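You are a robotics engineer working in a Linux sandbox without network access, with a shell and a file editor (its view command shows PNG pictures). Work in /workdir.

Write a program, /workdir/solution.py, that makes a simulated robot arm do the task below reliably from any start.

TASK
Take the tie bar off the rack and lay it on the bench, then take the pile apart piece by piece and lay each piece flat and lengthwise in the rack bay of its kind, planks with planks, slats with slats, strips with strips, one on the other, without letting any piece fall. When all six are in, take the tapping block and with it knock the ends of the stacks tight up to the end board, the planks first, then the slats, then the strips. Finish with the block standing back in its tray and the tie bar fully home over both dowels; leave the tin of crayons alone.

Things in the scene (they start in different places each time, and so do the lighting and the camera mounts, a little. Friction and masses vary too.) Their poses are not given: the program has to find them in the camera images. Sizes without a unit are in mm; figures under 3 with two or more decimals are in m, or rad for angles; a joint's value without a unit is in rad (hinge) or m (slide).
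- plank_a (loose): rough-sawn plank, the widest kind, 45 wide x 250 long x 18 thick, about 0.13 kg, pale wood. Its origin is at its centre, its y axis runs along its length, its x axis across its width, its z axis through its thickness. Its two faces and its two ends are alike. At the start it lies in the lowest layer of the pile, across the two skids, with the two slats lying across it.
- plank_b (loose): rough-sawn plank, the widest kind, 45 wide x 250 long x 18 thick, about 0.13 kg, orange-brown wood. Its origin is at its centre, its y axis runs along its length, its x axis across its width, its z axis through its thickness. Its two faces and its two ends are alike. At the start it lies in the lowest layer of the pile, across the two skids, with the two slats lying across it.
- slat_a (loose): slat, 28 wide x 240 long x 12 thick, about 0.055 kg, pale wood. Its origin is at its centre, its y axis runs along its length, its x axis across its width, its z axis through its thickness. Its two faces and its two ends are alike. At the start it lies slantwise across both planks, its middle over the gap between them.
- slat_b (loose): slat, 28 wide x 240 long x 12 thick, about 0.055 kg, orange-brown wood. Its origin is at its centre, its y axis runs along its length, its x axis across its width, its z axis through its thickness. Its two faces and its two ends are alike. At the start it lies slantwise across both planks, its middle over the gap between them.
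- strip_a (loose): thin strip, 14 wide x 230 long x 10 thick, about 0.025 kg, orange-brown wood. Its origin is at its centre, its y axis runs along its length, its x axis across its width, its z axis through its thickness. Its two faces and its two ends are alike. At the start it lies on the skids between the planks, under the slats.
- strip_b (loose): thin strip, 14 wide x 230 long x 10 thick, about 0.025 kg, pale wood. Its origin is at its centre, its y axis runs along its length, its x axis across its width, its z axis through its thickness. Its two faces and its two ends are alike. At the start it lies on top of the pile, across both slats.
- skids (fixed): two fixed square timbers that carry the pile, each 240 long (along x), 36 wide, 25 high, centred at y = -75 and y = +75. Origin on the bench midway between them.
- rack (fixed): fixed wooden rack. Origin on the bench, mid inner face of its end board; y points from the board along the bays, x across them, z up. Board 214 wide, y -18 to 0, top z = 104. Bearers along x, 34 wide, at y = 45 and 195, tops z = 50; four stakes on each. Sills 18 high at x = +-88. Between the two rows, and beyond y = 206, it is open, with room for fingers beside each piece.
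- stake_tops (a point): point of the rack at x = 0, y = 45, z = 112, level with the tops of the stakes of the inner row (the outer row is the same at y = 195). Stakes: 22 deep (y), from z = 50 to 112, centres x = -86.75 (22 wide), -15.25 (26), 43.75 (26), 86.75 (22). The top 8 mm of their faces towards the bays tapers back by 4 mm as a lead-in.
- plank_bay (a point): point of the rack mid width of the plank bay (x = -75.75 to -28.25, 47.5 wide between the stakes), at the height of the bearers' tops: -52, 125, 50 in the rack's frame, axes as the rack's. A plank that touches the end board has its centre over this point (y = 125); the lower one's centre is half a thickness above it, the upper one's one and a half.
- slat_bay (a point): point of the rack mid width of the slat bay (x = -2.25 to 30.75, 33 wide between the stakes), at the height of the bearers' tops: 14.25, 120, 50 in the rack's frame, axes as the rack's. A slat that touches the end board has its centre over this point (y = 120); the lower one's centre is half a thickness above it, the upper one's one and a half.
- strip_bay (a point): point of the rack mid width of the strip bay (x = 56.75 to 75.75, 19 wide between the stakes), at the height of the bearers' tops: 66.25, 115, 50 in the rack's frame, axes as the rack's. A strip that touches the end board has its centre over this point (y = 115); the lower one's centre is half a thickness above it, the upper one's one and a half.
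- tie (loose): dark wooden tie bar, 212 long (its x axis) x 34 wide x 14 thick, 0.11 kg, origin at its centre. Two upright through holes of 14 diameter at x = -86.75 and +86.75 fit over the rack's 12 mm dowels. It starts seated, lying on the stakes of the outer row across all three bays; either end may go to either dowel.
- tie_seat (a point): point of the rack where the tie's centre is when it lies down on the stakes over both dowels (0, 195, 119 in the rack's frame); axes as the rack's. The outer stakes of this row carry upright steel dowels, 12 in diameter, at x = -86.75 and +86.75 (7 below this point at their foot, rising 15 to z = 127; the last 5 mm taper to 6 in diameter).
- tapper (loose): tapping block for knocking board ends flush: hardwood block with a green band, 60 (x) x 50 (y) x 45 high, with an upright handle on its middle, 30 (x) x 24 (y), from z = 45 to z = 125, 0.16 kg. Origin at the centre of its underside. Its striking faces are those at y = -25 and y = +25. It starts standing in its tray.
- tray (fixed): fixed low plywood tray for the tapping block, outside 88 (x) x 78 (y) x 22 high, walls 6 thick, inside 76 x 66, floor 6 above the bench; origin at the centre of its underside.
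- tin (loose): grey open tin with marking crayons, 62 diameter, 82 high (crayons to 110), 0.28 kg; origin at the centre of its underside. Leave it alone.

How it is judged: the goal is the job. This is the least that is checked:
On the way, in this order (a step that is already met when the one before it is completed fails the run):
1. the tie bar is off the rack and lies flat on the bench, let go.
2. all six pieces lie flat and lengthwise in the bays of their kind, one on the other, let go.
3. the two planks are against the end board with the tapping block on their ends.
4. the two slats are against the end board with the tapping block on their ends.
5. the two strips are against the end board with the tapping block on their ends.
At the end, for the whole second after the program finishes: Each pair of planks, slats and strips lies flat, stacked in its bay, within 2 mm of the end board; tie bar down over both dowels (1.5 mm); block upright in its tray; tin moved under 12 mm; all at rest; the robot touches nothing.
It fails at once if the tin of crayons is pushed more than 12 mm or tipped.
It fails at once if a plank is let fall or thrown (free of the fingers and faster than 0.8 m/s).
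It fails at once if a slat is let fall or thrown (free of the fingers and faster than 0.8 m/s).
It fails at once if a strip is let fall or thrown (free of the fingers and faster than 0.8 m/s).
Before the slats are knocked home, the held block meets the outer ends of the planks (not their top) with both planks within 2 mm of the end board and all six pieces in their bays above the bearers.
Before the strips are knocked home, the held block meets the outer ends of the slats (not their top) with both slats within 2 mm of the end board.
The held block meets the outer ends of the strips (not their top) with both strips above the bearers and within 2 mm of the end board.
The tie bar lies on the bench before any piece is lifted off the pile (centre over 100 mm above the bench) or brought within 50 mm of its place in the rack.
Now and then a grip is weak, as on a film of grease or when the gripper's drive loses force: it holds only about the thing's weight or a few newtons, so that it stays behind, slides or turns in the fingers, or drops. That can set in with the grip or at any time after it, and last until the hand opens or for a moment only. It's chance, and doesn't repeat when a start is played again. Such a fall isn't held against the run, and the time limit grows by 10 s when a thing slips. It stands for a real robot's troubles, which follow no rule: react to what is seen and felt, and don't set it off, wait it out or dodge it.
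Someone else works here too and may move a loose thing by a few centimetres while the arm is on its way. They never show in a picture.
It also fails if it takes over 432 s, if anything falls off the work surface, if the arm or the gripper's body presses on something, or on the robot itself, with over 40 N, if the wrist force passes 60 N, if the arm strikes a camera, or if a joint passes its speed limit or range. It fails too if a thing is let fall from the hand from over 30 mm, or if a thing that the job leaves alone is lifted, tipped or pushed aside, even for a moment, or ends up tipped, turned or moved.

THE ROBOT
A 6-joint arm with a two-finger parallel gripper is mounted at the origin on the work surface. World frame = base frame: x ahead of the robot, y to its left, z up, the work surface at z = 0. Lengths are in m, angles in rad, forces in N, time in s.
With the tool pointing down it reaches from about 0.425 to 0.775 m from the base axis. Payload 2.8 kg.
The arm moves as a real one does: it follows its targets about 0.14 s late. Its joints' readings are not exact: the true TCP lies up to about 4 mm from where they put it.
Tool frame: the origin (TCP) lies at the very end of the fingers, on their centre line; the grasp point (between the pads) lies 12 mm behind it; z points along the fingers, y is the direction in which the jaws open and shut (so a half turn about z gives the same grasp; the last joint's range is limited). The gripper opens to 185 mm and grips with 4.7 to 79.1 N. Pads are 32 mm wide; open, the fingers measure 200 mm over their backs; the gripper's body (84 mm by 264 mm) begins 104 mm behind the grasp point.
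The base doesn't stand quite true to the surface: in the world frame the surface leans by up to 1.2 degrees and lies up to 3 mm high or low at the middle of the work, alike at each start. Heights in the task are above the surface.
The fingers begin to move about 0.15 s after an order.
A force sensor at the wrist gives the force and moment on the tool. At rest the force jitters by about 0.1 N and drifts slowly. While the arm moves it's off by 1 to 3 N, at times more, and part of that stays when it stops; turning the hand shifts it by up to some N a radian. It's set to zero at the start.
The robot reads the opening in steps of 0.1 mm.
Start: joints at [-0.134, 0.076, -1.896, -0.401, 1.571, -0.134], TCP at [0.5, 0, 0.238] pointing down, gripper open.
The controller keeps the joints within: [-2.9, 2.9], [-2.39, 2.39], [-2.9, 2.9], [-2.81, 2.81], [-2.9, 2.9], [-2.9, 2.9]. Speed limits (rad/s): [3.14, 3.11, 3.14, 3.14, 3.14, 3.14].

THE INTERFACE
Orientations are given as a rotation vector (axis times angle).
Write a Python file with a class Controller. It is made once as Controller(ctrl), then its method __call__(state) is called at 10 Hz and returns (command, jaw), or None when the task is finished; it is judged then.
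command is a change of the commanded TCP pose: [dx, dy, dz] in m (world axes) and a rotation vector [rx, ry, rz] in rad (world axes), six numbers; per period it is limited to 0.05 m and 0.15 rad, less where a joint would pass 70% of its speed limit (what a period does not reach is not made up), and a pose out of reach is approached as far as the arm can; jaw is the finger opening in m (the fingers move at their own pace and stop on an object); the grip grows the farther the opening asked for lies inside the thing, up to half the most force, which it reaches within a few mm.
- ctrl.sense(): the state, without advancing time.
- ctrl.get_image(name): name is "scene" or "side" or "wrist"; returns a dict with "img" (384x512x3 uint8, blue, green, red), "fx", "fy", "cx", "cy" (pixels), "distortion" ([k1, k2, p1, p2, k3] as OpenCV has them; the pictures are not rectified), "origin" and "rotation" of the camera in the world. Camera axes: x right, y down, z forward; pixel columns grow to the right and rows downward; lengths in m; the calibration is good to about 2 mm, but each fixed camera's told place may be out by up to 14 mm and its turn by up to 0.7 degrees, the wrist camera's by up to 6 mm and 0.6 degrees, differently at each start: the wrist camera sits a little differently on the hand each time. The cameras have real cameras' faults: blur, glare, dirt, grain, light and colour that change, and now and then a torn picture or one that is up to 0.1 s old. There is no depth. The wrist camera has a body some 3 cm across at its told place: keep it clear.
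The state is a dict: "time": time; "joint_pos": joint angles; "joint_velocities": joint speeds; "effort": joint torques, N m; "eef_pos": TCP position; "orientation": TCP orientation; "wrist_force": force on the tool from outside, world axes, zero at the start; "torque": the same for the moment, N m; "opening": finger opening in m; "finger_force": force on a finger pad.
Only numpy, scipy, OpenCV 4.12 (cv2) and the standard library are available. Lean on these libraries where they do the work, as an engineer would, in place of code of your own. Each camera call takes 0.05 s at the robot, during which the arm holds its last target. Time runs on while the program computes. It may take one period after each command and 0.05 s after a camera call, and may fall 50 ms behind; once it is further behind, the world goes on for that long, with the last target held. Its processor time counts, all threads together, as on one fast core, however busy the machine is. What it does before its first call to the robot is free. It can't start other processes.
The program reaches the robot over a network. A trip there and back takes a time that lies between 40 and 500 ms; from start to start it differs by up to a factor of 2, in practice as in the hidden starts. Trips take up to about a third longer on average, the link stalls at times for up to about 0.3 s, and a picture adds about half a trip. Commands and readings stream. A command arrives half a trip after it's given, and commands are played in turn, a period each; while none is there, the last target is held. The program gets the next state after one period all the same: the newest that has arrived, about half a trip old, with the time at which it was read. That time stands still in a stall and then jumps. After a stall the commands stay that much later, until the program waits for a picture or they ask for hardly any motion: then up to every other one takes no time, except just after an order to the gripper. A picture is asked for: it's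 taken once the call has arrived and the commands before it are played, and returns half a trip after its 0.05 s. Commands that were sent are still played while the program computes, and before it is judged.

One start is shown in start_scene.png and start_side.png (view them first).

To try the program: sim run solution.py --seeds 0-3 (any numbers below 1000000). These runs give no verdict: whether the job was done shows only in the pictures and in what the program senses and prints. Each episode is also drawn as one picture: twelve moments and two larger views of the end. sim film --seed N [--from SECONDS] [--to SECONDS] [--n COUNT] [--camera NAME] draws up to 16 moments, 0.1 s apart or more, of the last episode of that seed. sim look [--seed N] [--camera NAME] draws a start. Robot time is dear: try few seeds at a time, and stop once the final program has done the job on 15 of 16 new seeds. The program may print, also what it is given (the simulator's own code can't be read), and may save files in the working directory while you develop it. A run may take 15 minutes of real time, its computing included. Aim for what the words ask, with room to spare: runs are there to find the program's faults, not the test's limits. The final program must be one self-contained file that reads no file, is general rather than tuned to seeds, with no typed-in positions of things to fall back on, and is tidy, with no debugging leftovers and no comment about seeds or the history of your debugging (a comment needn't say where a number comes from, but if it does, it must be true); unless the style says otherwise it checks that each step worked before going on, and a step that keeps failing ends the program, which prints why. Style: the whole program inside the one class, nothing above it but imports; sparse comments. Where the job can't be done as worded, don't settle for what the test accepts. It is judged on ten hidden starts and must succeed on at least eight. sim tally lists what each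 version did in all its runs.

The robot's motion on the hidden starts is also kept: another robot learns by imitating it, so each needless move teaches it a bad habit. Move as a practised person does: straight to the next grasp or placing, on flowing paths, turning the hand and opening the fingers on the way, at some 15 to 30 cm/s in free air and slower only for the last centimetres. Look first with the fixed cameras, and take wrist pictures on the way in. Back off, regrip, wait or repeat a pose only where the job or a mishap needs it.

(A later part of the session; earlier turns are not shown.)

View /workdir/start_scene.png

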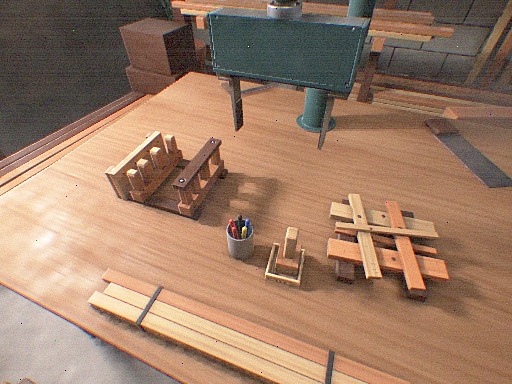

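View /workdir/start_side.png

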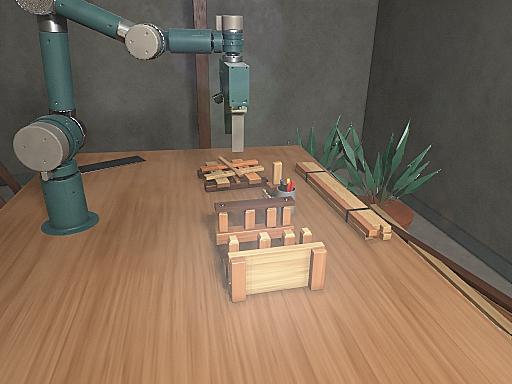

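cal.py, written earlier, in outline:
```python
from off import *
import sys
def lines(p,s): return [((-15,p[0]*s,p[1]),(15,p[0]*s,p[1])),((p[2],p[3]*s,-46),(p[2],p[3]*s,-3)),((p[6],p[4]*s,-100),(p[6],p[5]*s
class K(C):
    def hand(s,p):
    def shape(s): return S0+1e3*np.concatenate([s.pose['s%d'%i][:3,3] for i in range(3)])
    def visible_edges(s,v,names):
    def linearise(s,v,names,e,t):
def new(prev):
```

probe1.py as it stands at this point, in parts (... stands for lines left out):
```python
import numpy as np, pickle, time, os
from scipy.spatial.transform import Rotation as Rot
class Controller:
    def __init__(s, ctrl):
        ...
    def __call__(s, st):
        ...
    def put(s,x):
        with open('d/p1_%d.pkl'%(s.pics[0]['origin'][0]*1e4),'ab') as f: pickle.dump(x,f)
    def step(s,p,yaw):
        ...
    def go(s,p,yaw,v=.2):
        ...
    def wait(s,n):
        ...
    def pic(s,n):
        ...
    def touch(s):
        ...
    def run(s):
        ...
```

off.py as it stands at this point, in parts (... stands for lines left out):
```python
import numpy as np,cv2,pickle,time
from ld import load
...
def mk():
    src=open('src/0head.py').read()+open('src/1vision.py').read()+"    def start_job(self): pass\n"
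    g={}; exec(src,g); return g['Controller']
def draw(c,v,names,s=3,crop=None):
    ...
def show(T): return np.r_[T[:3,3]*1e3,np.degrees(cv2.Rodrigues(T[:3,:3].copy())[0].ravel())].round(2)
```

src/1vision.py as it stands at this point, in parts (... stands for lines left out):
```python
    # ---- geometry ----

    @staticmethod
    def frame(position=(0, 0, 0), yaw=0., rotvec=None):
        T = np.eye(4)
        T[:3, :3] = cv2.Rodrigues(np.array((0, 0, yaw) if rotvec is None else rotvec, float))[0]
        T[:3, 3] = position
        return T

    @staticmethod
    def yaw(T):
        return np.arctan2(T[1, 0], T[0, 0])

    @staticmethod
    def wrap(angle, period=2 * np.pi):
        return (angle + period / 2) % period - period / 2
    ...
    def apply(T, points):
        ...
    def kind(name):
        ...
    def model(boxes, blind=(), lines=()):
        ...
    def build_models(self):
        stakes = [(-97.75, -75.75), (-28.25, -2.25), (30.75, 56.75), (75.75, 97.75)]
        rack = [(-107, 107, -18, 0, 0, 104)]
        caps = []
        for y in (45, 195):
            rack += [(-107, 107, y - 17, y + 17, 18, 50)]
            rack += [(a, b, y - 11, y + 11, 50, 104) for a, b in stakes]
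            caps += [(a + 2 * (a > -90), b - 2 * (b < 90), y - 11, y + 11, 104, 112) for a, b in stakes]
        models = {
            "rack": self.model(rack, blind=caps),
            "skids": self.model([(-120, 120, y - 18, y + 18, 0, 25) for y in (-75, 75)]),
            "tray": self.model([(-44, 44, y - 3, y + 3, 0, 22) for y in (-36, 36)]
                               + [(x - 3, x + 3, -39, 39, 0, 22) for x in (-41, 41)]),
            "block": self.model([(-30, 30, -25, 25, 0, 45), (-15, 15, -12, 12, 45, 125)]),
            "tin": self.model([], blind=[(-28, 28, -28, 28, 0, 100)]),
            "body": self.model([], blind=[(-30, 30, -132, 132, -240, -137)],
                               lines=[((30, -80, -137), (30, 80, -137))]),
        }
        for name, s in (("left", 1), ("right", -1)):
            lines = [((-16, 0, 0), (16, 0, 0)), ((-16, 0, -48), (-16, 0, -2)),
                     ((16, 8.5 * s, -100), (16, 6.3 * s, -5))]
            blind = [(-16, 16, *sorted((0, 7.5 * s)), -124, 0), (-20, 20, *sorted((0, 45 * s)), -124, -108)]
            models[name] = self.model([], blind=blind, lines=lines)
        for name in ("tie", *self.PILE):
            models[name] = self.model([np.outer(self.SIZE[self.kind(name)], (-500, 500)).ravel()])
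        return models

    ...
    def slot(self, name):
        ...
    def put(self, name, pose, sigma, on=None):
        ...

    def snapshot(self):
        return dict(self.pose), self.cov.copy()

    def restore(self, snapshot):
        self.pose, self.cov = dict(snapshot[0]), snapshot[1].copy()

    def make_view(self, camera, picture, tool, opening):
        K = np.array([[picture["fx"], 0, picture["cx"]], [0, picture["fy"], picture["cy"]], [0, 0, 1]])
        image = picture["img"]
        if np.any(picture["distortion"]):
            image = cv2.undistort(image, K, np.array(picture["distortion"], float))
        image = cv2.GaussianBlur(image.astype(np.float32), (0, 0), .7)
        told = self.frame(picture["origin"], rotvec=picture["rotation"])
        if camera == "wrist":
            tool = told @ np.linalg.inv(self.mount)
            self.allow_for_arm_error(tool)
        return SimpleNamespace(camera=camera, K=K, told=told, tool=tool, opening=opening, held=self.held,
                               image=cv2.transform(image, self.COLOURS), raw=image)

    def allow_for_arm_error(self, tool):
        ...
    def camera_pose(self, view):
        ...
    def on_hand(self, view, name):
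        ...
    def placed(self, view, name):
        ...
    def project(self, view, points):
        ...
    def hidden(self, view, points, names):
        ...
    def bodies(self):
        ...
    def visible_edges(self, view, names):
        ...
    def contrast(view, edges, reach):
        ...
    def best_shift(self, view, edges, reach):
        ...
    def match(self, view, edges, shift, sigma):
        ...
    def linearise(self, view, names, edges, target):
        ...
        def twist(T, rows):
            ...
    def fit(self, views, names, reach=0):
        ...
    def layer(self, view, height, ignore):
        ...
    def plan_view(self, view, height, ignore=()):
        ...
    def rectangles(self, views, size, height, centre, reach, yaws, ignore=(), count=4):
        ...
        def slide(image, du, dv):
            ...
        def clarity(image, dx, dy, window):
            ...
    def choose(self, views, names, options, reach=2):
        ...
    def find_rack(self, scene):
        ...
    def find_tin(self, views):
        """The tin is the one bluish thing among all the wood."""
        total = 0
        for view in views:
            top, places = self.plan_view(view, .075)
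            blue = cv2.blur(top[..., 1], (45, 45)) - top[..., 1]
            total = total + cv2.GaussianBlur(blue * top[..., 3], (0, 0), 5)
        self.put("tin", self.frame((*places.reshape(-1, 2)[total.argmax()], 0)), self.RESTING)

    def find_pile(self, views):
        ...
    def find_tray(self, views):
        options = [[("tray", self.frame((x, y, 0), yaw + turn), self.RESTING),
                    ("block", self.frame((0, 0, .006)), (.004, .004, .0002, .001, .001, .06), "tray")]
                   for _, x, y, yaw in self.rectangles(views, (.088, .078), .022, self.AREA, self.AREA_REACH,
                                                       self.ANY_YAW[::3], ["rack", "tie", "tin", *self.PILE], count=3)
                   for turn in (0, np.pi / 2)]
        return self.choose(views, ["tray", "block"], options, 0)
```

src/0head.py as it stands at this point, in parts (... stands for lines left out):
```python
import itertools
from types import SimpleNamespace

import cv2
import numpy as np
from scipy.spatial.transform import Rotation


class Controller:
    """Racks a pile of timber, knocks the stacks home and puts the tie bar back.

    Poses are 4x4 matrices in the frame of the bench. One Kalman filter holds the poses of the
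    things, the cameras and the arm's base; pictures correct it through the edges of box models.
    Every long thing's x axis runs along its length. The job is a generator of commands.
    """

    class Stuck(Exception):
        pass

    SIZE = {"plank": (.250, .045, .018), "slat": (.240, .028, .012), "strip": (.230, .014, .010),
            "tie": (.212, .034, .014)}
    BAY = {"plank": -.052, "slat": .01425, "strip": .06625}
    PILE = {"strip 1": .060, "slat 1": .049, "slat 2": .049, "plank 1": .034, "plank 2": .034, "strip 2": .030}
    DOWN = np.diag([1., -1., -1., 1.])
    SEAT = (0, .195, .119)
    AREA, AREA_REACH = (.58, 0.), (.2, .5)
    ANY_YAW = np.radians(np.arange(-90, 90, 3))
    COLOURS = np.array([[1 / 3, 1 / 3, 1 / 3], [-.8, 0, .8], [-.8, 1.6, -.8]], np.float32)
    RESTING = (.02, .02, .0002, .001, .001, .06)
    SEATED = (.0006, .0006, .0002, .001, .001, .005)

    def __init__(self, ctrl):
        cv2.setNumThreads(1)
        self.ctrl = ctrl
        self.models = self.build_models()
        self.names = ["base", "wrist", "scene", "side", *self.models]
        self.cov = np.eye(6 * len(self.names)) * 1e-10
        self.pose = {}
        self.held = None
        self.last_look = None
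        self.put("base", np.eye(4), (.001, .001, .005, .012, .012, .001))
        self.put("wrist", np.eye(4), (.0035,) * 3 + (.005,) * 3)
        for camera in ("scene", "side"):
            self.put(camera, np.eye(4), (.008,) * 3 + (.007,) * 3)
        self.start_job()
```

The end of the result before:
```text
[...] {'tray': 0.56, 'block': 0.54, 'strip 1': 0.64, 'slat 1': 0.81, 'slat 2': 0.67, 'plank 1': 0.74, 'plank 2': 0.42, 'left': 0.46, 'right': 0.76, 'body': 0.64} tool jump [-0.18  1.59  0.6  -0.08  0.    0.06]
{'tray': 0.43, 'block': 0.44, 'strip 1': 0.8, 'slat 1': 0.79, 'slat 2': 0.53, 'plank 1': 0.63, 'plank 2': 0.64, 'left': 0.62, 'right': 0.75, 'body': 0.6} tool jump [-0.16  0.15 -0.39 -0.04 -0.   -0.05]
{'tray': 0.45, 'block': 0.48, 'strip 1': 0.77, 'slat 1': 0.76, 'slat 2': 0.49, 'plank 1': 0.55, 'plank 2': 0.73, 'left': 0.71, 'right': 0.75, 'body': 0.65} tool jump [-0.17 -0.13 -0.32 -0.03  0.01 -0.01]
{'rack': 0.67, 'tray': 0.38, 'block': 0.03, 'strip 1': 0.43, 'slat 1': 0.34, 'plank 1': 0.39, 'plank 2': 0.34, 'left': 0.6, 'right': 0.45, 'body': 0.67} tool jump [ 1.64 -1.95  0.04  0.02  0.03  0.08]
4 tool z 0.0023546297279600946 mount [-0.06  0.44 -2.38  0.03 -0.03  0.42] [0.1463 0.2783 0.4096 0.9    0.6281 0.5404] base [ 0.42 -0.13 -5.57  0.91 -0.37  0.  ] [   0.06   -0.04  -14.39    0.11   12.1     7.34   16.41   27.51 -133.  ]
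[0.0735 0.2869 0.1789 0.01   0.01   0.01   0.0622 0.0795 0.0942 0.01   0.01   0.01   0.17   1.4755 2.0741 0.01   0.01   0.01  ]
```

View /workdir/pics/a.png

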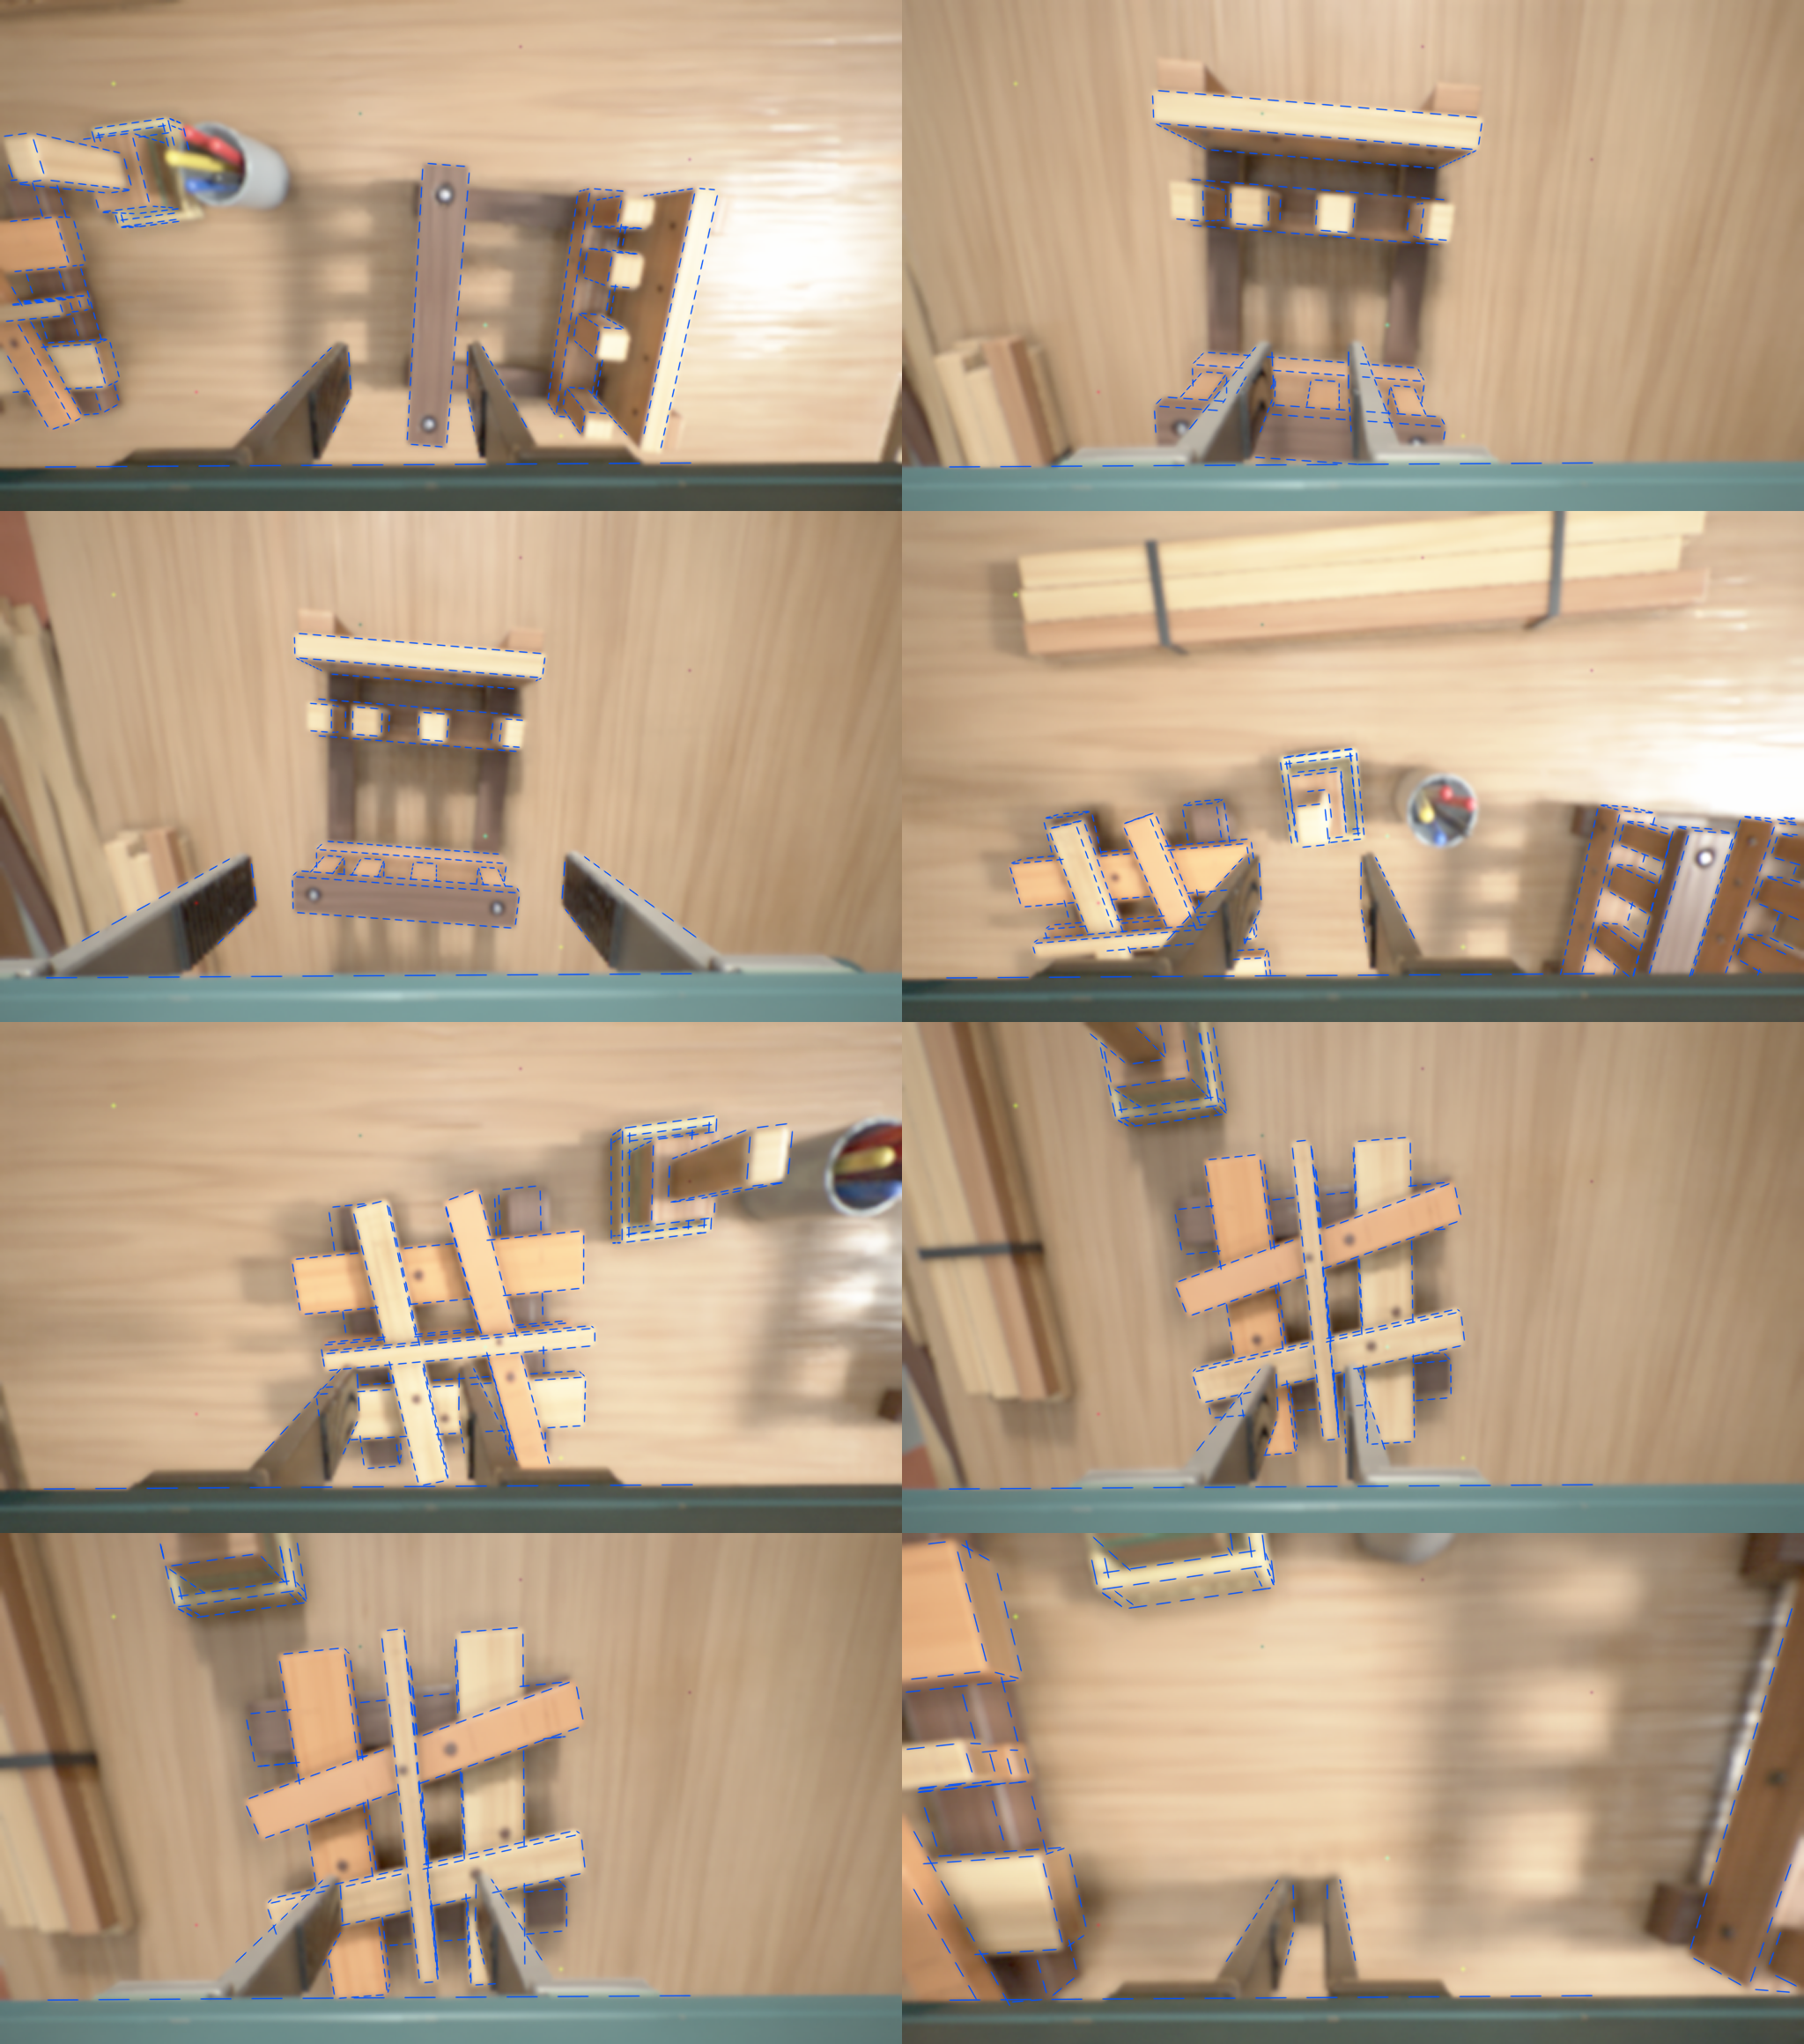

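```bash
cd /workdir; cat > cal2.py <<'E'
from cal import *
import cal
cal.S0[:]=[0,0,-14.5,0,12,7.4,16,27.5,-133]; cal.SIG[:]=[.5,float(sys.argv[1]),1,.5,1.5,1.5,1,8,12]
ISIG=np.array([.01,.01,.01,.01,.01,.01])*float(sys.argv[2])
class K2(K):
    def intr(s): return np.r_[s.pose['i0'][:3,3],s.pose['i1'][:3,3]]
    def project(s,v,points,q=None):
        if v.camera!='wrist': return K.project(s,v,points)
        q=s.intr() if q is None else q
        p=s.apply(np.linalg.inv(s.camera_pose(v)),points); x=p[...,:2]/np.maximum(p[...,2:],.01)
        r2=np.minimum((x*x).sum(-1,keepdims=True),3)
        x=x*(1+q[:2]+q[4]*r2)+q[2:4]
        return x*np.diag(v.K)[:2]+v.K[:2,2]
    def linearise(s,v,names,e,t):
        J,r=K.linearise(s,v,names,e,t)
        if v.camera=='wrist':
            f=np.diag(v.K)[:2]; x=(t-v.K[:2,2])/f; n=e.normal*f; i=s.slot('i0').start
            J[:,i:i+2]=n*x; J[:,i+2]=n[:,0]; J[:,i+6]=n[:,1]; J[:,i+7]=(n*x).sum(1)*(x*x).sum(1)
        return J,r
def new(prev,share):
    c=K2(None); n=len(c.cov); c.names+=['i0','i1','s0','s1','s2']; cov=np.eye(n+30)*1e-10; cov[:n,:n]=c.cov; c.cov=cov
    for i in range(3): c.put('s%d'%i,np.eye(4),np.r_[cal.SIG[3*i:3*i+3]*1e-3,1e-5,1e-5,1e-5])
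    for i in range(2): c.put('i%d'%i,np.eye(4),np.r_[ISIG[3*i:3*i+3],1e-5,1e-5,1e-5])
    if prev:
        m=30 if share else 18
        c.cov[-m:,-m:]=prev.cov[-m:,-m:]
        for n in c.names[-m//6:]: c.pose[n]=prev.pose[n]
    return c
c=None
for k in (4,3,2):
    o=load('d/p1_%d.pkl'%k); P=o['pic']; c=new(c,int(sys.argv[3])); start(c,P[2],P[0],o['log'][0][0])
    W=[p for p in P if p['name']=='wrist']; J=[]
    for w in W[2::2]+W[-1:]:
        v=c.make_view('wrist',w,None,w['st']['opening'])
        names=['rack','tie','tray',*list(c.PILE)[:5]]
        b=c.pose['base']@v.tool
        sc=c.fit([v],names,4); sc.update(c.fit([v],HAND))
        J.append(show(np.linalg.inv(b)@c.pose['base']@v.tool)[:3])
    print(np.array(J).T)
    print(k,'tool z',(c.pose['base']@v.tool)[2,3],'mount',show(c.pose['wrist']),'base',show(c.pose['base']),c.shape().round(2),'\n intr',c.intr(),np.sqrt(np.diag(c.cov))[-30:-21])
E
python3 cal2.py .3 1 0; echo; python3 cal2.py 2 .01 1
```

```text
tray 0.5 [677.52  78.14   0.01   0.    -0.     7.06] [ 0.07  1.13 -2.49 -0.02 -0.06  0.38] [  -0.12    0.01  -14.55    0.03   12.05    7.14   15.98   27.22 -133.4 ]
[[ 1.02  0.84  0.08 -2.28 -0.27 -0.24 -0.26  1.62]
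 [-0.99  0.05  0.43  0.49  1.85  0.09 -0.21 -1.95]
 [-0.06  0.25 -0.08  1.78  0.34 -0.46 -0.25  0.71]]
4 tool z 0.0025301935611239806 mount [-0.13  0.17 -2.78 -0.1  -0.06  0.42] base [ 0.25 -0.02 -5.57  0.89 -0.4  -0.02] [  -0.01    0.03  -14.28    0.27   12.21    7.2    16.65   29.03 -134.98] 
 intr [ 0.003   0.0029 -0.0009  0.0024  0.0003  0.    ] [0.0024 0.0023 0.0011 0.     0.     0.     0.0018 0.0007 0.01  ]
tray 0.61 [675.78  85.63  -0.18  -0.    -0.     9.94] [-0.42 -2.49  2.62  0.18 -0.02  0.24] [  -0.      0.02  -14.33    0.28   12.2     7.19   16.66   30.56 -137.39]
[[ 1.07  0.84  0.62 -1.55 -0.83 -0.02 -0.28  1.25]
 [-0.83  0.14 -0.01 -0.01  1.48  0.35 -0.22 -1.45]
 [-0.08  0.94 -0.32  0.6   0.35  0.49  0.12  0.54]]
3 tool z 0.002415440117715436 mount [-1.04 -2.67  3.12 -0.    0.12  0.22] base [ 0.34 -0.82 -5.51  0.94 -0.37  0.06] [   0.07    0.02  -14.04    0.16   12.18    7.19   16.86   29.09 -134.9 ] 
 intr [ 0.0052  0.0048 -0.0022 -0.0004  0.0007  0.    ] [0.0022 0.0021 0.0011 0.     0.     0.     0.0017 0.0007 0.01  ]
tray 0.63 [674.83  88.65  -0.14  -0.     0.    11.26] [ 0.89 -6.57 -1.36 -0.04 -0.46 -0.1 ] [   0.06    0.03  -14.06    0.16   12.18    7.19   16.84   29.05 -134.86]
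[[ 0.94  0.34  0.04 -1.66 -0.41 -0.33 -0.27  0.87]
 [-0.1  -0.09  0.22  0.32  1.55  0.23 -0.3  -1.33]
 [ 0.73  0.17 -0.35  1.65  0.17 -0.2   0.03  0.66]]
2 tool z 0.008715503327112325 mount [-0.57 -6.81 -1.15 -0.15 -0.3  -0.17] base [-0.19 -0.51 -5.04  0.87 -0.27  0.08] [   0.05    0.03  -14.05    0.15   12.18    7.18   16.87   28.32 -133.62] 
 intr [ 0.0038  0.0049 -0.0008 -0.0009 -0.0006  0.    ] [0.0022 0.0022 0.0011 0.     0.     0.     0.0017 0.0008 0.01  ]

tray 0.46 [681.28  79.65   0.08   0.01   0.    10.29] [-0.03  0.69 -1.46  0.06 -0.06  0.37] [  -0.07    0.38  -14.59    0.03   12.18    6.93   15.99   27.56 -132.93]
[[ 1.01  0.71  0.05 -2.21 -0.45 -0.21 -0.27  1.27]
 [-0.74 -0.07  0.46  0.55  1.87  0.13 -0.17 -1.78]
 [-0.83  0.64  0.19  1.27  0.08 -0.54 -0.4   1.21]]
4 tool z 0.0030399048817989554 mount [ 0.08 -0.21 -1.49 -0.03 -0.07  0.42] base [-0.14 -0.12 -5.04  1.02 -0.39 -0.05] [  -0.02    0.6   -14.29    0.28   12.31    7.25   16.62   28.2  -132.56] 
 intr [-0.  0. -0.  0. -0.  0.] [0.0001 0.0001 0.0001 0.     0.     0.     0.0001 0.0001 0.0001]
tray 0.53 [668.57  83.67  -0.03   0.02   0.     9.55] [-0.48 -2.27  4.7   0.09  0.09  0.22] [  -0.01    0.24  -14.3     0.27   12.28    7.26   16.57   29.64 -135.26]
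[[ 1.06  0.67  0.4  -1.71 -0.55 -0.13 -0.22  1.4 ]
 [-0.35 -0.26  0.22  0.43  1.57  0.25 -0.25 -1.89]
 [-0.25  0.33 -0.02  1.24 -0.04  0.3  -0.05  0.02]]
3 tool z 0.0027852456188484642 mount [-0.84 -2.57  4.66 -0.    0.18  0.22] base [-0.    0.53 -4.97  1.   -0.35 -0.07] [   0.06    0.33  -14.17    0.16   12.21    7.27   16.65   28.24 -133.11] 
 intr [-0.  0. -0.  0.  0.  0.] [0.0001 0.0001 0.0001 0.     0.     0.     0.0001 0.0001 0.0001]
tray 0.58 [674.55  87.76   0.01   0.01  -0.    11.63] [ 0.06 -6.45  0.14 -0.07 -0.39 -0.16] [   0.06    0.41  -14.19    0.15   12.21    7.28   16.62   28.46 -133.44]
[[ 0.86  0.29 -0.1  -1.86 -0.42 -0.34 -0.24  1.22]
 [ 0.06 -0.15  0.19  0.51  1.65  0.29 -0.34 -1.65]
 [-0.14  0.31 -0.18  1.44 -0.08 -0.19 -0.09  0.48]]
2 tool z 0.009309248398270112 mount [-0.52 -6.71  0.25 -0.17 -0.27 -0.18] base [ 0.23 -0.33 -4.34  0.84 -0.26  0.06] [   0.04    0.51  -14.23    0.15   12.22    7.29   16.6    28.11 -132.79] 
 intr [-0.  0. -0.  0. -0.  0.] [0.0001 0.0001 0.0001 0.     0.     0.     0.0001 0.0001 0.0001]
```

```bash
cd /workdir; python3 - <<'E'
s=open('src/1vision.py').read()
a=s.index('            "tin": self.model('); b=s.index('        for name in ("tie", *self.PILE):')
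s=s[:a]+'''            "tin": self.model([], blind=[(-31, 31, -13, 13, 0, 80), (-13, 13, -31, 31, 0, 80),
                                         (-22, 22, -22, 22, 0, 80), (-18, 18, -18, 18, 80, 110)],
                              lines=zip(rim, rim[1:])),
            "body": self.model([], blind=[(-27, 27, -132, 132, -240, -135.3)],
                               lines=[((27, -80, -135.3), (27, 80, -135.3))]),
        }
        for name, s in (("left", 1), ("right", -1)):
            lines = [((-15, 0, -2.2), (15, 0, -2.2)), ((-15.4, .15 * s, -48), (-15.4, .15 * s, -5)),
                     ((15.4, 12.2 * s, -102), (15.4, 7.25 * s, -7))]
            blind = [(-15.4, 15.4, *sorted((.15 * s, 7.2 * s)), -135, -2.2),
                     (-15.4, 15.4, *sorted((2 * s, 9.4 * s)), -135, -50),
                     (-20, 20, *sorted((2 * s, 45 * s)), -135, -116)]
            models[name] = self.model([], blind=blind, lines=lines)
'''+s[b:]
s=s.replace('''        models = {
''','''        rim = [(31.4 * np.cos(a), 31.4 * np.sin(a), 82) for a in np.linspace(0, 2 * np.pi, 17)]
        models = {
''')
s=s.replace('''total.argmax()], 0)), self.RESTING)
''','''total.argmax()], 0)), (.01, .01, .0002, .001, .001, .001))
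        for view in views:
            self.fit([view], ["tin"], 7)
''')
s=s.replace("self.ANY_YAW[::3], [","self.ANY_YAW[::2], [")
s=s.replace("def make_view(self, camera, picture, tool, opening):","def make_view(self, camera, picture, state):\n        tool, opening = self.reading(state), state[\"opening\"]")
s=s.replace('''    @staticmethod
    def kind(''','''    def reading(self, state):
        return self.frame(state["eef_pos"], rotvec=state["orientation"])

    @staticmethod
    def kind(''')
s+='''    def footprint(self, points, names):
        """Per box of the named things: its distance from each point as seen from above, and its top there."""
        gaps, tops = [], []
        for name in names:
            T, boxes = self.pose[name], self.models[name].boxes
            flat = np.c_[points[:, :2], np.full(len(points), T[2, 3])]
            for box in boxes:
                up = np.abs(T[2, :3]).argmax()
                across = np.arange(3) != up
                local = self.apply(np.linalg.inv(T), flat)
                nearest = np.clip(local, box[:, 0], box[:, 1])
                gaps.append(np.linalg.norm((local - nearest)[:, across], axis=1))
                nearest[:, up] = box[up, int(T[2, up] > 0)]
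                tops.append(self.apply(T, nearest)[:, 2])
        return np.array(gaps), np.array(tops)

    def others(self, *names):
        return [n for n in self.models if n in self.pose and n not in (*names, self.held)]

    def height_under(self, points, names, margin):
        gaps, tops = self.footprint(points, names)
        return (tops * (gaps <= margin)).max(0)

    def room(self, points, names, above=0.):
        gaps, tops = self.footprint(points, names)
        return np.where(tops > above, gaps, 1).min(0)

'''
open('src/1vision.py','w').write(s)
s=open('src/0head.py').read()
s=s.replace('''    class Stuck(Exception):
        pass
''','''    class Stuck(Exception):
        """The job cannot go on."""

    class Slipped(Exception):
        """The thing is no longer in the fingers."""

    class Blocked(Exception):
        """The hand met something where the way should be free."""
''')
s=s.replace('''        self.start_job()
''','''        self.mount = None
        self.state = None
        self.target = self.frame(self.START) @ self.DOWN
        self.jaw = .185
        self.width = 0.
        self.zero = np.zeros(3)
        self.stacks = {kind: [] for kind in self.BAY}
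        self.job = self.work()

    def __call__(self, state):
        self.state = state
        try:
            return next(self.job), self.jaw
        except StopIteration:
            return None
        except (self.Stuck, self.Blocked) as reason:
            print(f"Stopped at {self.state['time']:.1f} s: {reason}")
            return None
''').replace('''    SEAT =''','''    START = (.5, 0, .2385)
    HAND = ["left", "right", "body"]
    FAST, CARRY_HEIGHT, END_GAP = .28, .155, .008
    SEAT =''')
open('src/0head.py','w').write(s)
E
cat > src/2motion.py <<'E'
    # ---- moving ----

    def tool(self):
        return self.pose["base"] @ self.target

    def command(self, tool):
        target = np.linalg.inv(self.pose["base"]) @ tool
        change = np.r_[target[:3, 3] - self.target[:3, 3],
                       Rotation.from_matrix(target[:3, :3] @ self.target[:3, :3].T).as_rotvec()]
        self.target = target
        return change

    def pause(self, ticks):
        for _ in range(ticks):
            yield np.zeros(6)
            self.feel()

    def force(self):
        return self.pose["base"][:3, :3] @ (self.state["wrist_force"] - self.zero)

    def feel(self, limit=30.):
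        if self.held and self.state["opening"] < (self.width + self.jaw) / 2 and self.state["finger_force"] < 1:
            raise self.Slipped
        if np.linalg.norm(self.force()) > limit:
            raise self.Blocked(f"the hand met {np.linalg.norm(self.force()):.0f} N")

    @staticmethod
    def raised(pose, by=0., to=None):
        pose = pose.copy()
        pose[2, 3] = pose[2, 3] + by if to is None else to
        return pose

    def move(self, *legs, limit=30., jaw=None):
        """Follow (pose, speed) legs in one flowing motion; a new jaw opening is set once the first leg is done."""
        lever, acceleration, radius = .22, .7, .06
        knots = []
        for pose in (self.tool(), *(pose for pose, _ in legs)):
            yaw = self.wrap(self.yaw(pose) + .9) - .9
            tilt = Rotation.from_matrix((self.frame(yaw=-yaw) @ pose @ self.DOWN)[:3, :3]).as_rotvec()
            knots.append(np.r_[pose[:3, 3], lever * yaw, lever * tilt])

        def span(d):
            return np.maximum(np.linalg.norm(d[..., :3], axis=-1), np.linalg.norm(d[..., 3:], axis=-1)) + 1e-9

        steps = np.diff(knots, axis=0)
        lengths = span(steps)
        share = np.full(len(legs), .5)
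        share[[0, -1]] = .75
        cuts = np.r_[0, np.minimum(radius, np.minimum((share * lengths)[:-1], (share * lengths)[1:])), 0]
        u = np.linspace(0, 1, 30, endpoint=False)[:, None]
        path, speed = [], []
        for i, (_, top) in enumerate(legs):
            way = steps[i] / lengths[i]
            a, b = knots[i] + cuts[i] * way, knots[i + 1] - cuts[i + 1] * way
            path.append(a + u * (b - a))
            speed.append(np.full(30, top))
            if i + 1 < len(legs):
                c = knots[i + 1] + cuts[i + 1] * steps[i + 1] / lengths[i + 1]
                path.append((1 - u) ** 2 * b + 2 * u * (1 - u) * knots[i + 1] + u ** 2 * c)
                speed.append(np.where(u[:, 0] < .5, top, legs[i + 1][1]))
        path, speed = np.vstack([*path, knots[-1]]), np.r_[np.concatenate(speed), 0]
        arc = np.r_[0, np.cumsum(span(np.diff(path, axis=0)))]
        s, ds = np.linspace(0, arc[-1], 400, retstep=True)
        path = np.column_stack([np.interp(s, arc, column) for column in path.T])
        heading = gaussian_filter1d(np.gradient(path[:, :3], ds, axis=0), 4, axis=0, mode="nearest")
        bend = np.linalg.norm(np.gradient(heading, ds, axis=0), axis=1) + 1e-6
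        speed = np.minimum.reduce([np.interp(s, arc, speed), np.sqrt(1.5 * acceleration / bend),
                                   .02 + 4.5 * (arc[-1] - s)])
        speed[0] = speed[-1] = 0
        gain = 2 * acceleration * s
        square = np.minimum(np.minimum.accumulate(speed ** 2 - gain) + gain,
                            np.minimum.accumulate((speed ** 2 + gain)[::-1])[::-1] - gain)
        speed = np.sqrt(np.maximum(square, 1e-8))
        times = np.r_[0, np.cumsum(2 * ds / (speed[1:] + speed[:-1]))]
        for t in np.linspace(0, times[-1], int(times[-1] * 10) + 2)[1:]:
            q = np.array([np.interp(t, times, column) for column in path.T])
            if jaw is not None and np.interp(t, times, s) > min(lengths[0], .9 * arc[-1]):
                self.jaw = jaw
            yield self.command(self.frame(q[:3], q[3] / lever) @ self.frame(rotvec=q[4:] / lever) @ self.DOWN)
            self.feel(limit)

    def press(self, direction, travel, force, lead):
        """Creep until the force is felt, never more than `lead` ahead of the readings; returns the way gone."""
        start, gone, waited = self.tool(), 0., 0
        while waited < 20:
            reached = ((self.pose["base"] @ self.reading(self.state))[:3, 3] - start[:3, 3]) @ direction
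            if -self.force() @ direction > force and (reached > -.003 or waited > 8):
                return reached
            if reached > travel - .0005:
                break
            step = np.clip(min(max(reached, 0) + lead, travel) - gone, 0, lead / 3)
            gone, waited = gone + step, waited + 1 if step < 5e-5 else 0
            yield self.command(self.frame(direction * gone) @ start)
            self.feel(45)
        return None

    def look(self, camera="wrist", settle=2):
        yield from self.pause(settle)
        picture = self.ctrl.get_image(camera)
        self.state = self.ctrl.sense()
        self.zero = self.state["wrist_force"]
        if self.mount is None:
            self.mount = np.linalg.inv(self.reading(self.state)) @ self.frame(picture["origin"], rotvec=picture["rotation"])
        return self.make_view(camera, picture, self.state)

E
cat > src/3job.py <<'E'
    # ---- the job ----

    def survey(self):
        for _ in range(3):
            before = self.snapshot()
            wrist = yield from self.look("wrist", 0)
            scene = yield from self.look("scene", 0)
            views = [wrist, scene]
            scores = self.fit([wrist], self.HAND[:2], 8)
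            self.fit([wrist], ["body"], 6)
            scores["rack"] = self.find_rack(scene)
            if scores["rack"] > .45:
                self.fit([wrist], ["rack", "tie"], 12)
                self.find_tin(views)
                scores |= self.find_pile(views)
                if "skids" in self.pose:
                    scores["tray"] = self.find_tray(views)
                    if min(scores.values()) > .3:
                        return
            self.restore(before)
        raise self.Stuck(f"cannot make out the {min(scores, key=scores.get)}")

    def grip_pose(self, name):
        """Tool pose and finger opening for taking a thing at its middle, clear of its neighbours."""
        T = self.pose[name]
        prefer = self.yaw(self.pose["rack"]) - .87
        if abs(self.wrap(self.yaw(T) - prefer)) > np.pi / 2:
            T = T @ self.frame(yaw=np.pi)
        if name == "block":
            return T @ self.frame((0, 0, .06)) @ self.DOWN, .05
        _, width, thickness = self.SIZE[self.kind(name)]
        best = None
        for clearance in (.009, .006, .004):
            tips = [(x, s * (width / 2 + clearance + y), 0) for x in (-.016, 0, .016) for y in (0, .008) for s in (1, -1)]
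            floor = self.height_under(self.apply(T, tips), self.others(name), .002).max()
            depth = min(thickness - .003, T[2, 3] + thickness / 2 - floor - .002)
            if best is None or depth > best[0] + .002:
                best = depth, clearance
        depth = max(best[0], .005)
        return T @ self.frame((0, 0, thickness / 2 - depth)) @ self.DOWN, width + 2 * best[1]

    def relocate(self, view, name):
        """Find a thing afresh near its last place, since someone may have moved it."""
        T = self.pose[name]
        near = [n for n in self.others(name) if np.linalg.norm(self.pose[n][:2, 3] - T[:2, 3]) < .25]
        self.fit([view], [name, *near] if near and False else near or [name], 4)
        self.fit([view], self.HAND)
        if name == "block":
            size, top = (.030, .024), .125
            found = self.rectangles([view], size, T[2, 3] + top, T[:2, 3], (.04, .04), self.yaw(T) + np.radians(np.arange(-24, 25, 4)), count=2)
        else:
            size = self.SIZE[self.kind(name)]
            found = self.rectangles([view], size, T[2, 3] + size[2] / 2, T[:2, 3], (.06, .06),
                                    self.yaw(T) + np.radians(np.arange(-30, 31, 2)), count=3)
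        self.found = found
        places = [(*T[:2, 3], self.yaw(T))] + [f[1:] for f in found[:2]]
        return self.choose([view], [name], [[(name, self.frame((x, y, T[2, 3]), yaw), self.RESTING)] for x, y, yaw in places], 0)

    def travel(self, goal, height, jaw=None):
        """Up, over and down to the goal."""
        here = self.tool()
        if np.linalg.norm(goal[:2, 3] - here[:2, 3]) < .03:
            legs = [goal]
        else:
            legs = [self.raised(p, to=height) for p in (here, goal) if p[2, 3] < height - .005] + [goal]
        yield from self.move(*((p, self.FAST) for p in legs), jaw=jaw)

    def take(self, name):
        grip, opening = self.grip_pose(name)
        hover = .1 if name == "block" else .06
        yield from self.travel(self.raised(grip, hover), self.CARRY_HEIGHT, opening)
        for _ in range(3):
            view = yield from self.look()
            if self.relocate(view, name) > .35:
                break
        else:
            raise self.Stuck(f"cannot see the {name}")
        grip, self.jaw = self.grip_pose(name)
        yield from self.move((self.raised(grip, hover - .03), .2), (self.raised(grip, .012), .15), (grip, .06), limit=12)
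        self.width = .024 if name == "block" else self.SIZE[self.kind(name)][1]
        self.jaw = self.width - self.SQUEEZE
        for _ in range(20):
            yield from self.pause(1)
            if self.state["finger_force"] > 3 and self.state["opening"] < self.width + .0015:
                break
        else:
            raise self.Stuck(f"the fingers did not close on the {name}")
        inside = np.linalg.inv(self.tool()) @ self.pose[name]
        if inside[0, 0] < 0:
            inside = inside @ self.frame(yaw=np.pi)
        inside[1, 3] = 0
        self.put(name, inside, (.002, .0002, .0007, .003, .008, .005))
        self.held = name

    SQUEEZE = .001

    def let_go(self):
        name, self.held = self.held, None
        self.jaw = self.width + .012
        yield from self.pause(3)
        return name

    def set_down(self, place, slow=None):
        """Lower the held thing onto its place, by feel at the end, and let go."""
        goal = place @ np.linalg.inv(self.pose[self.held])
        legs = [(self.raised(goal, slow + .008), .15), (self.raised(goal, slow - .01), .045)] if slow else []
        yield from self.move(*legs, (self.raised(goal, .008), .08 if slow else .2), (self.raised(goal, .001), .04), limit=20)
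        self.touch = yield from self.press(np.array([0, 0, -1.]), .006, 3, .002)
        name = yield from self.let_go()
        self.put(name, place, (.001, .001, .0002, .001, .001, .006))

    def bring(self, on, local, height):
        """Carry the held thing to above its place on another thing, and look at both."""
        name = self.held
        goal = self.pose[on] @ local @ np.linalg.inv(self.pose[name])
        hover = self.raised(goal, to=height)
        yield from self.travel(hover, self.CARRY_HEIGHT + .003)
        view = yield from self.look()
        self.fit([view], [on], 4)
        self.scores = self.fit([view], [on, name, *self.HAND])

    def tie_place(self):
        """A free spot on the near side of the bench, lengthwise beside the way from pile to rack."""
        ends = self.pose["tie"][:2, 3], self.pose["skids"][:2, 3]
        middle = np.arctan2(*(ends[0] + ends[1])[::-1])
        best = None
        for radius, bearing in itertools.product((.44, .47, .5, .55), middle + np.linspace(-.3, .3, 13)):
            place = self.frame(yaw=bearing) @ self.frame((radius, 0, .007), -np.pi / 2)
            room = self.room(self.apply(place, np.outer(np.linspace(-.1, .1, 7), (1, 0, 0))), self.others("tie")).min()
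            merit = min(room, .08) - .3 * radius - .01 * abs(bearing - middle)
            if best is None or merit > best[0]:
                best = merit, place
        return best[1]

    def lay_tie_aside(self):
        yield from self.take("tie")
        place = self.tie_place()
        goal = place @ np.linalg.inv(self.pose["tie"])
        here = self.tool()
        yield from self.move((self.raised(here, .018), .06), (self.raised(here, .055), .2),
                             (self.raised(goal, to=here[2, 3] + .045), self.FAST), (self.raised(goal, .04), self.FAST))
        view = yield from self.look()
        self.scores = self.fit([view], [*self.others(), "tie", *self.HAND], 3)
        yield from self.set_down(place)

    def bay(self, kind, level, gap):
        length, _, thickness = self.SIZE[kind]
        return self.frame((self.BAY[kind], length / 2 + gap, .05 + (level + .5) * thickness), -np.pi / 2)

    def stow(self, name):
        kind = self.kind(name)
        yield from self.take(name)
        local = self.bay(kind, len(self.stacks[kind]), self.END_GAP)
        yield from self.bring("rack", local, .145)
        yield from self.set_down(self.pose["rack"] @ local, .112 + self.SIZE[kind][2] / 2 - local[2, 3])
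        self.put(name, local, (.002, .0015, .0002, .001, .001, .01), "rack")
        self.stacks[kind].append(name)

    def skirt(self, start, goal):
        """Turning point of the shortest low way for the block that keeps clear of what stands about."""
        grid = np.array(list(itertools.product(np.arange(.44, .76, .015), np.arange(-.25, .26, .015))))
        u = np.linspace(0, 1, 12)[:, None, None]
        ways = np.concatenate([start[:2] + u * (grid - start[:2]), goal[:2] + u * (grid - goal[:2])])
        room = self.room(ways.reshape(-1, 2), ["tin"]).reshape(ways.shape[:2]).min(0)
        rack = self.apply(np.linalg.inv(self.pose["rack"]), np.c_[grid, np.zeros(len(grid))])[:, 1]
        length = np.linalg.norm(grid - start[:2], axis=1) + np.linalg.norm(grid - goal[:2], axis=1)
        middle = np.linalg.norm(grid - (start[:2] + goal[:2]) / 2, axis=1)
        return grid[(length + .05 * middle + 10 * np.maximum(.075 - room, 0) + (rack < .3)).argmin()]

    def striking(self, kind, gap):
        """Tool pose that holds the block's face a gap away from the ends of a stack that is home."""
        aside = .008 if kind == "strip" else 0
        local = self.frame((self.BAY[kind] + aside, self.SIZE[kind][0] + .025 + gap, .044))
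        return self.pose["rack"] @ local @ np.linalg.inv(self.pose["block"])

    def glide(self, goal, first=(), last=()):
        here = first[-1][0] if first else self.tool()
        turn = goal.copy()
        turn[:2, 3] = self.skirt(here[:3, 3], goal[:3, 3])
        yield from self.move(*first, (turn, .22), (goal, .22), *last)

    def knock(self):
        yield from self.take("block")
        ready = self.striking("plank", .03)
        yield from self.glide(ready, [(self.raised(self.tool(), to=ready[2, 3]), .12)])
        view = yield from self.look()
        pieces = [n for stack in self.stacks.values() for n in stack]
        self.fit([view], ["rack"], 4)
        self.scores = self.fit([view], ["rack", "block", *pieces, *self.HAND])
        back = []
        for kind in self.BAY:
            yield from self.move(*back, (self.striking(kind, .024), .15), (self.striking(kind, .013), .1), (self.striking(kind, .001), .03), limit=20)
            self.touch = yield from self.press(-self.pose["rack"][:3, 1], .005, 6, .001)
            for level, name in enumerate(self.stacks[kind]):
                self.put(name, self.bay(kind, level, 0), (.002, .0015, .0002, .001, .001, .01), "rack")
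            back = [(self.striking(kind, .018), .12)]
            self.zero_next = True
        local = self.frame((0, 0, .006))
        if abs(self.wrap(self.yaw(self.pose["tray"]) - self.yaw(self.pose["rack"]))) > np.pi / 2:
            local = local @ self.frame(yaw=np.pi)
        above = self.raised(self.pose["tray"] @ local @ np.linalg.inv(self.pose["block"]), .036)
        yield from self.glide(above, [(self.striking("strip", .025), .12)])
        view = yield from self.look()
        self.scores = self.fit([view], ["tray", "block", "tin", "skids", *self.HAND], 0)
        yield from self.set_down(self.pose["tray"] @ local)

    def work(self):
        yield from self.survey()
        yield from self.lay_tie_aside()
        for name in self.PILE:
            yield from self.stow(name)
        yield from self.knock()
        yield from self.take("tie")
        yield from self.bring("rack", self.frame(self.SEAT), .145)
        yield from self.set_down(self.pose["rack"] @ self.frame(self.SEAT), .015)
        yield from self.move((self.raised(self.tool(), .06), .2))
        view = yield from self.look()
E
sed -i 's/^from scipy.spatial.transform/from scipy.ndimage import gaussian_filter1d\nfrom scipy.spatial.transform/' src/0head.py
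cat > src/dev.py <<'E'


import pickle, time, os, traceback
_Base = Controller
class Controller(_Base):
    def __init__(s, ctrl):
        s.buf=[]; s.file=None; outer=s
        class Wrap:
            def sense(w): return ctrl.sense()
            def get_image(w,n):
                p=ctrl.get_image(n); outer.lastpic=p
                if n=='scene' and not outer.file:
                    outer.file='d/run_%s.pkl'%('_'.join('%d'%round(x*1e4) for x in p['origin'][:2])); open(outer.file,'wb').close(); print('log',outer.file)
                return p
        super().__init__(Wrap())
    def rec(s,k,v):
        s.buf.append((k,v))
        if s.file:
            with open(s.file,'ab') as f:
                for x in s.buf: pickle.dump(x,f)
            s.buf=[]
    def say(s,*a): print('%6.1f'%s.state['time'],*a)
    def make_view(s,camera,picture,state):
        s.rec('pic',dict(camera=camera,picture=picture,state=state,snap=s.snapshot(),held=s.held,last=s.last_look,mount=s.mount,stacks={k:list(v) for k,v in s.stacks.items()}))
        s.looked=True
        return super().make_view(camera,picture,state)
    def __call__(s,st):
        s.looked=False
        try: r=super().__call__(st)
        except Exception: traceback.print_exc(); r=None
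        if s.looked: s.rec('post',dict(snap=s.snapshot(),t=s.state['time'],held=s.held))
        s.rec('log',(st,s.target.copy(),s.jaw,s.held,s.pose['base']))
        if r is None: s.say('end')
        return r
    def relocate(s,view,name):
        T=s.pose[name]; b=s.pose['base']@view.tool; r=super().relocate(view,name); d=np.linalg.inv(T)@s.pose[name]
        s.say('see',name,'%.2f'%r,'moved',(d[:3,3]*1e3).round(1),round(np.degrees(s.yaw(d)),1),'jump',((s.pose['base']@view.tool-b)[:3,3]*1e3).round(1))
        return r
    def press(s,d,*a):
        sc={k:round(float(v),2) for k,v in getattr(s,'scores',{}).items() if k not in s.HAND}; s.scores={}
        H=s.pose[s.held]@s.DOWN
        r=yield from super().press(d,*a)
        s.say('press',s.held,r and round(r*1e3,1),'F',s.force().round(1),'ff',round(s.state['finger_force'],1),'op',s.state['opening'],'in hand',(H[:3,3]*1e3).round(1),np.degrees(Rotation.from_matrix(H[:3,:3]).as_rotvec()).round(1),sc)
        return r
E
cat > build.sh <<'E'
cat src/0head.py src/1vision.py src/2motion.py src/3job.py > solution.py; cat solution.py src/dev.py > dev.py
E
sh build.sh; sim run dev.py --seeds 3
```

```text
seed 3: ran (121.71 s, 3.08 s of it while the program computed)
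  peaks (forces smoothed over 0.04 s; joint_speed as a share of its limit): {'wrist_N': 28.81, 'joint_speed': 0.43}
  printed:
    log d/run_9837_1720.pkl
       4.6 see tie 0.58 moved [-0.2  0.4 -0. ] 0.0 jump [ 1.   0.2 -0.2]
      12.8 press tie 3.3 F [-1.2 -1.3  6.1] ff 34.5 op 0.033835000000000004 in hand [-0.4 -0.  -3.8] [-0.  -0.1 -0.1] {'rack': 0.0, 'skids': 0.31, 'tray': 0.0, 'block': 0.0, 'tin': 0.0, 'strip 1': 0.47, 'slat 1': 0.36, 'slat 2': 0.77, 'plank 1': 0.3, 'plank 2': 0.63, 'strip 2': 0.32, 'tie': 0.48}
      15.9 see strip 1 0.82 moved [-0.8  0.4  0. ] 0.1 jump [-1.6  0.8  1.8]
      23.6 press strip 1 -0.1 F [-0.4  0.7  3.8] ff 30.5 op 0.013736 in hand [-0.6 -0.  -2.1] [-0.   0.   0.1] {'rack': 0.59, 'strip 1': 0.85}
      27.7 see slat 1 0.85 moved [ 0.9 -0.2  0. ] 0.0 jump [ 0.1 -0.4  0. ]
      35.2 press slat 1 0.6 F [-1.   0.9  5.1] ff 33.1 op 0.027775 in hand [-0.2 -0.1 -2.9] [ 0.  0. -0.] {'rack': 0.58, 'slat 1': 0.82}
      39.6 see slat 2 0.80 moved [-0.7 -0.8  0. ] -0.2 jump [-0.6 -1.1 -0.9]
      47.4 press slat 2 -0.0 F [-1.7  1.5  8.1] ff 32.7 op 0.027775 in hand [ 0.3  0.  -2.9] [0. 0. 0.] {'rack': 0.6, 'slat 2': 0.64}
      51.7 see plank 1 0.85 moved [ 0.4 -0.7  0. ] 0.1 jump [-2.3 -1.8 -1.3]
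      59.7 press plank 1 0.2 F [-0.4  1.   4. ] ff 35.8 op 0.044844 in hand [ 0.   0.  -5.9] [ 0. -0. -0.] {'rack': 0.6, 'plank 1': 0.86}
      63.9 see plank 2 0.82 moved [-6.1 -3.1  0. ] -0.0 jump [-5.3  3.8  1.8]
      72.0 press plank 2 1.9 F [-1.1  1.3  7.1] ff 36.5 op 0.044844 in hand [ 0.   0.1 -6.2] [ 0.   0.1 -0. ] {'rack': 0.57, 'plank 2': 0.7}
      76.2 see strip 2 0.82 moved [10.4  2.8  0. ] 1.4 jump [-1.1 -1.7 -0.6]
      83.8 press strip 2 0.2 F [-0.8  0.7  3.4] ff 31.1 op 0.013736 in hand [-0.3 -0.1 -2.1] [-0.  0.  0.] {'rack': 0.58, 'strip 2': 0.83}
      87.3 see block 0.51 moved [ 4.5  1.5 -0. ] -5.4 jump [-5.4  1.  -0.2]
      95.4 press block None F [-0.2  5.8  1.4] ff 37.6 op 0.023836 in hand [-2.3  0.2 60.4] [ 0.  -0.7  0.1] {'rack': 0.5, 'block': 0.43, 'plank 1': 0.38, 'plank 2': 0.52, 'slat 1': 0.83, 'slat 2': 0.77, 'strip 1': 0.67, 'strip 2': 0.61}
      99.5 press block None F [-0.5  5.8  1. ] ff 37.7 op 0.023836 in hand [-2.3  0.2 60.4] [ 0.  -0.7  0.1] {}
     102.4 press block 0.3 F [-0.2  6.1  1. ] ff 37.6 op 0.023836 in hand [-2.3  0.2 60.4] [ 0.  -0.7  0.1] {}
     107.4 press block 2.4 F [-1.6  0.1  5.5] ff 37.9 op 0.023836 in hand [-2.3  0.2 60.6] [ 0.  -0.7  0.1] {'tray': 0.47, 'block': 0.39, 'tin': 0.28, 'skids': 0.31}
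     111.2 see tie 0.41 moved [-4.9  2.5 -0. ] -0.4 jump [-0.5  1.   3. ]
     118.3 press tie 1.1 F [-5.5  5.6  6.2] ff 34.5 op 0.033835000000000004 in hand [ 0.1 -0.  -3.8] [-0.  -0.  -0.1] {'rack': 0.6, 'tie': 0.66}
     120.2 end
seed 3 drawn, picture: /workdir/pics/film_15_3.png
1 run
```

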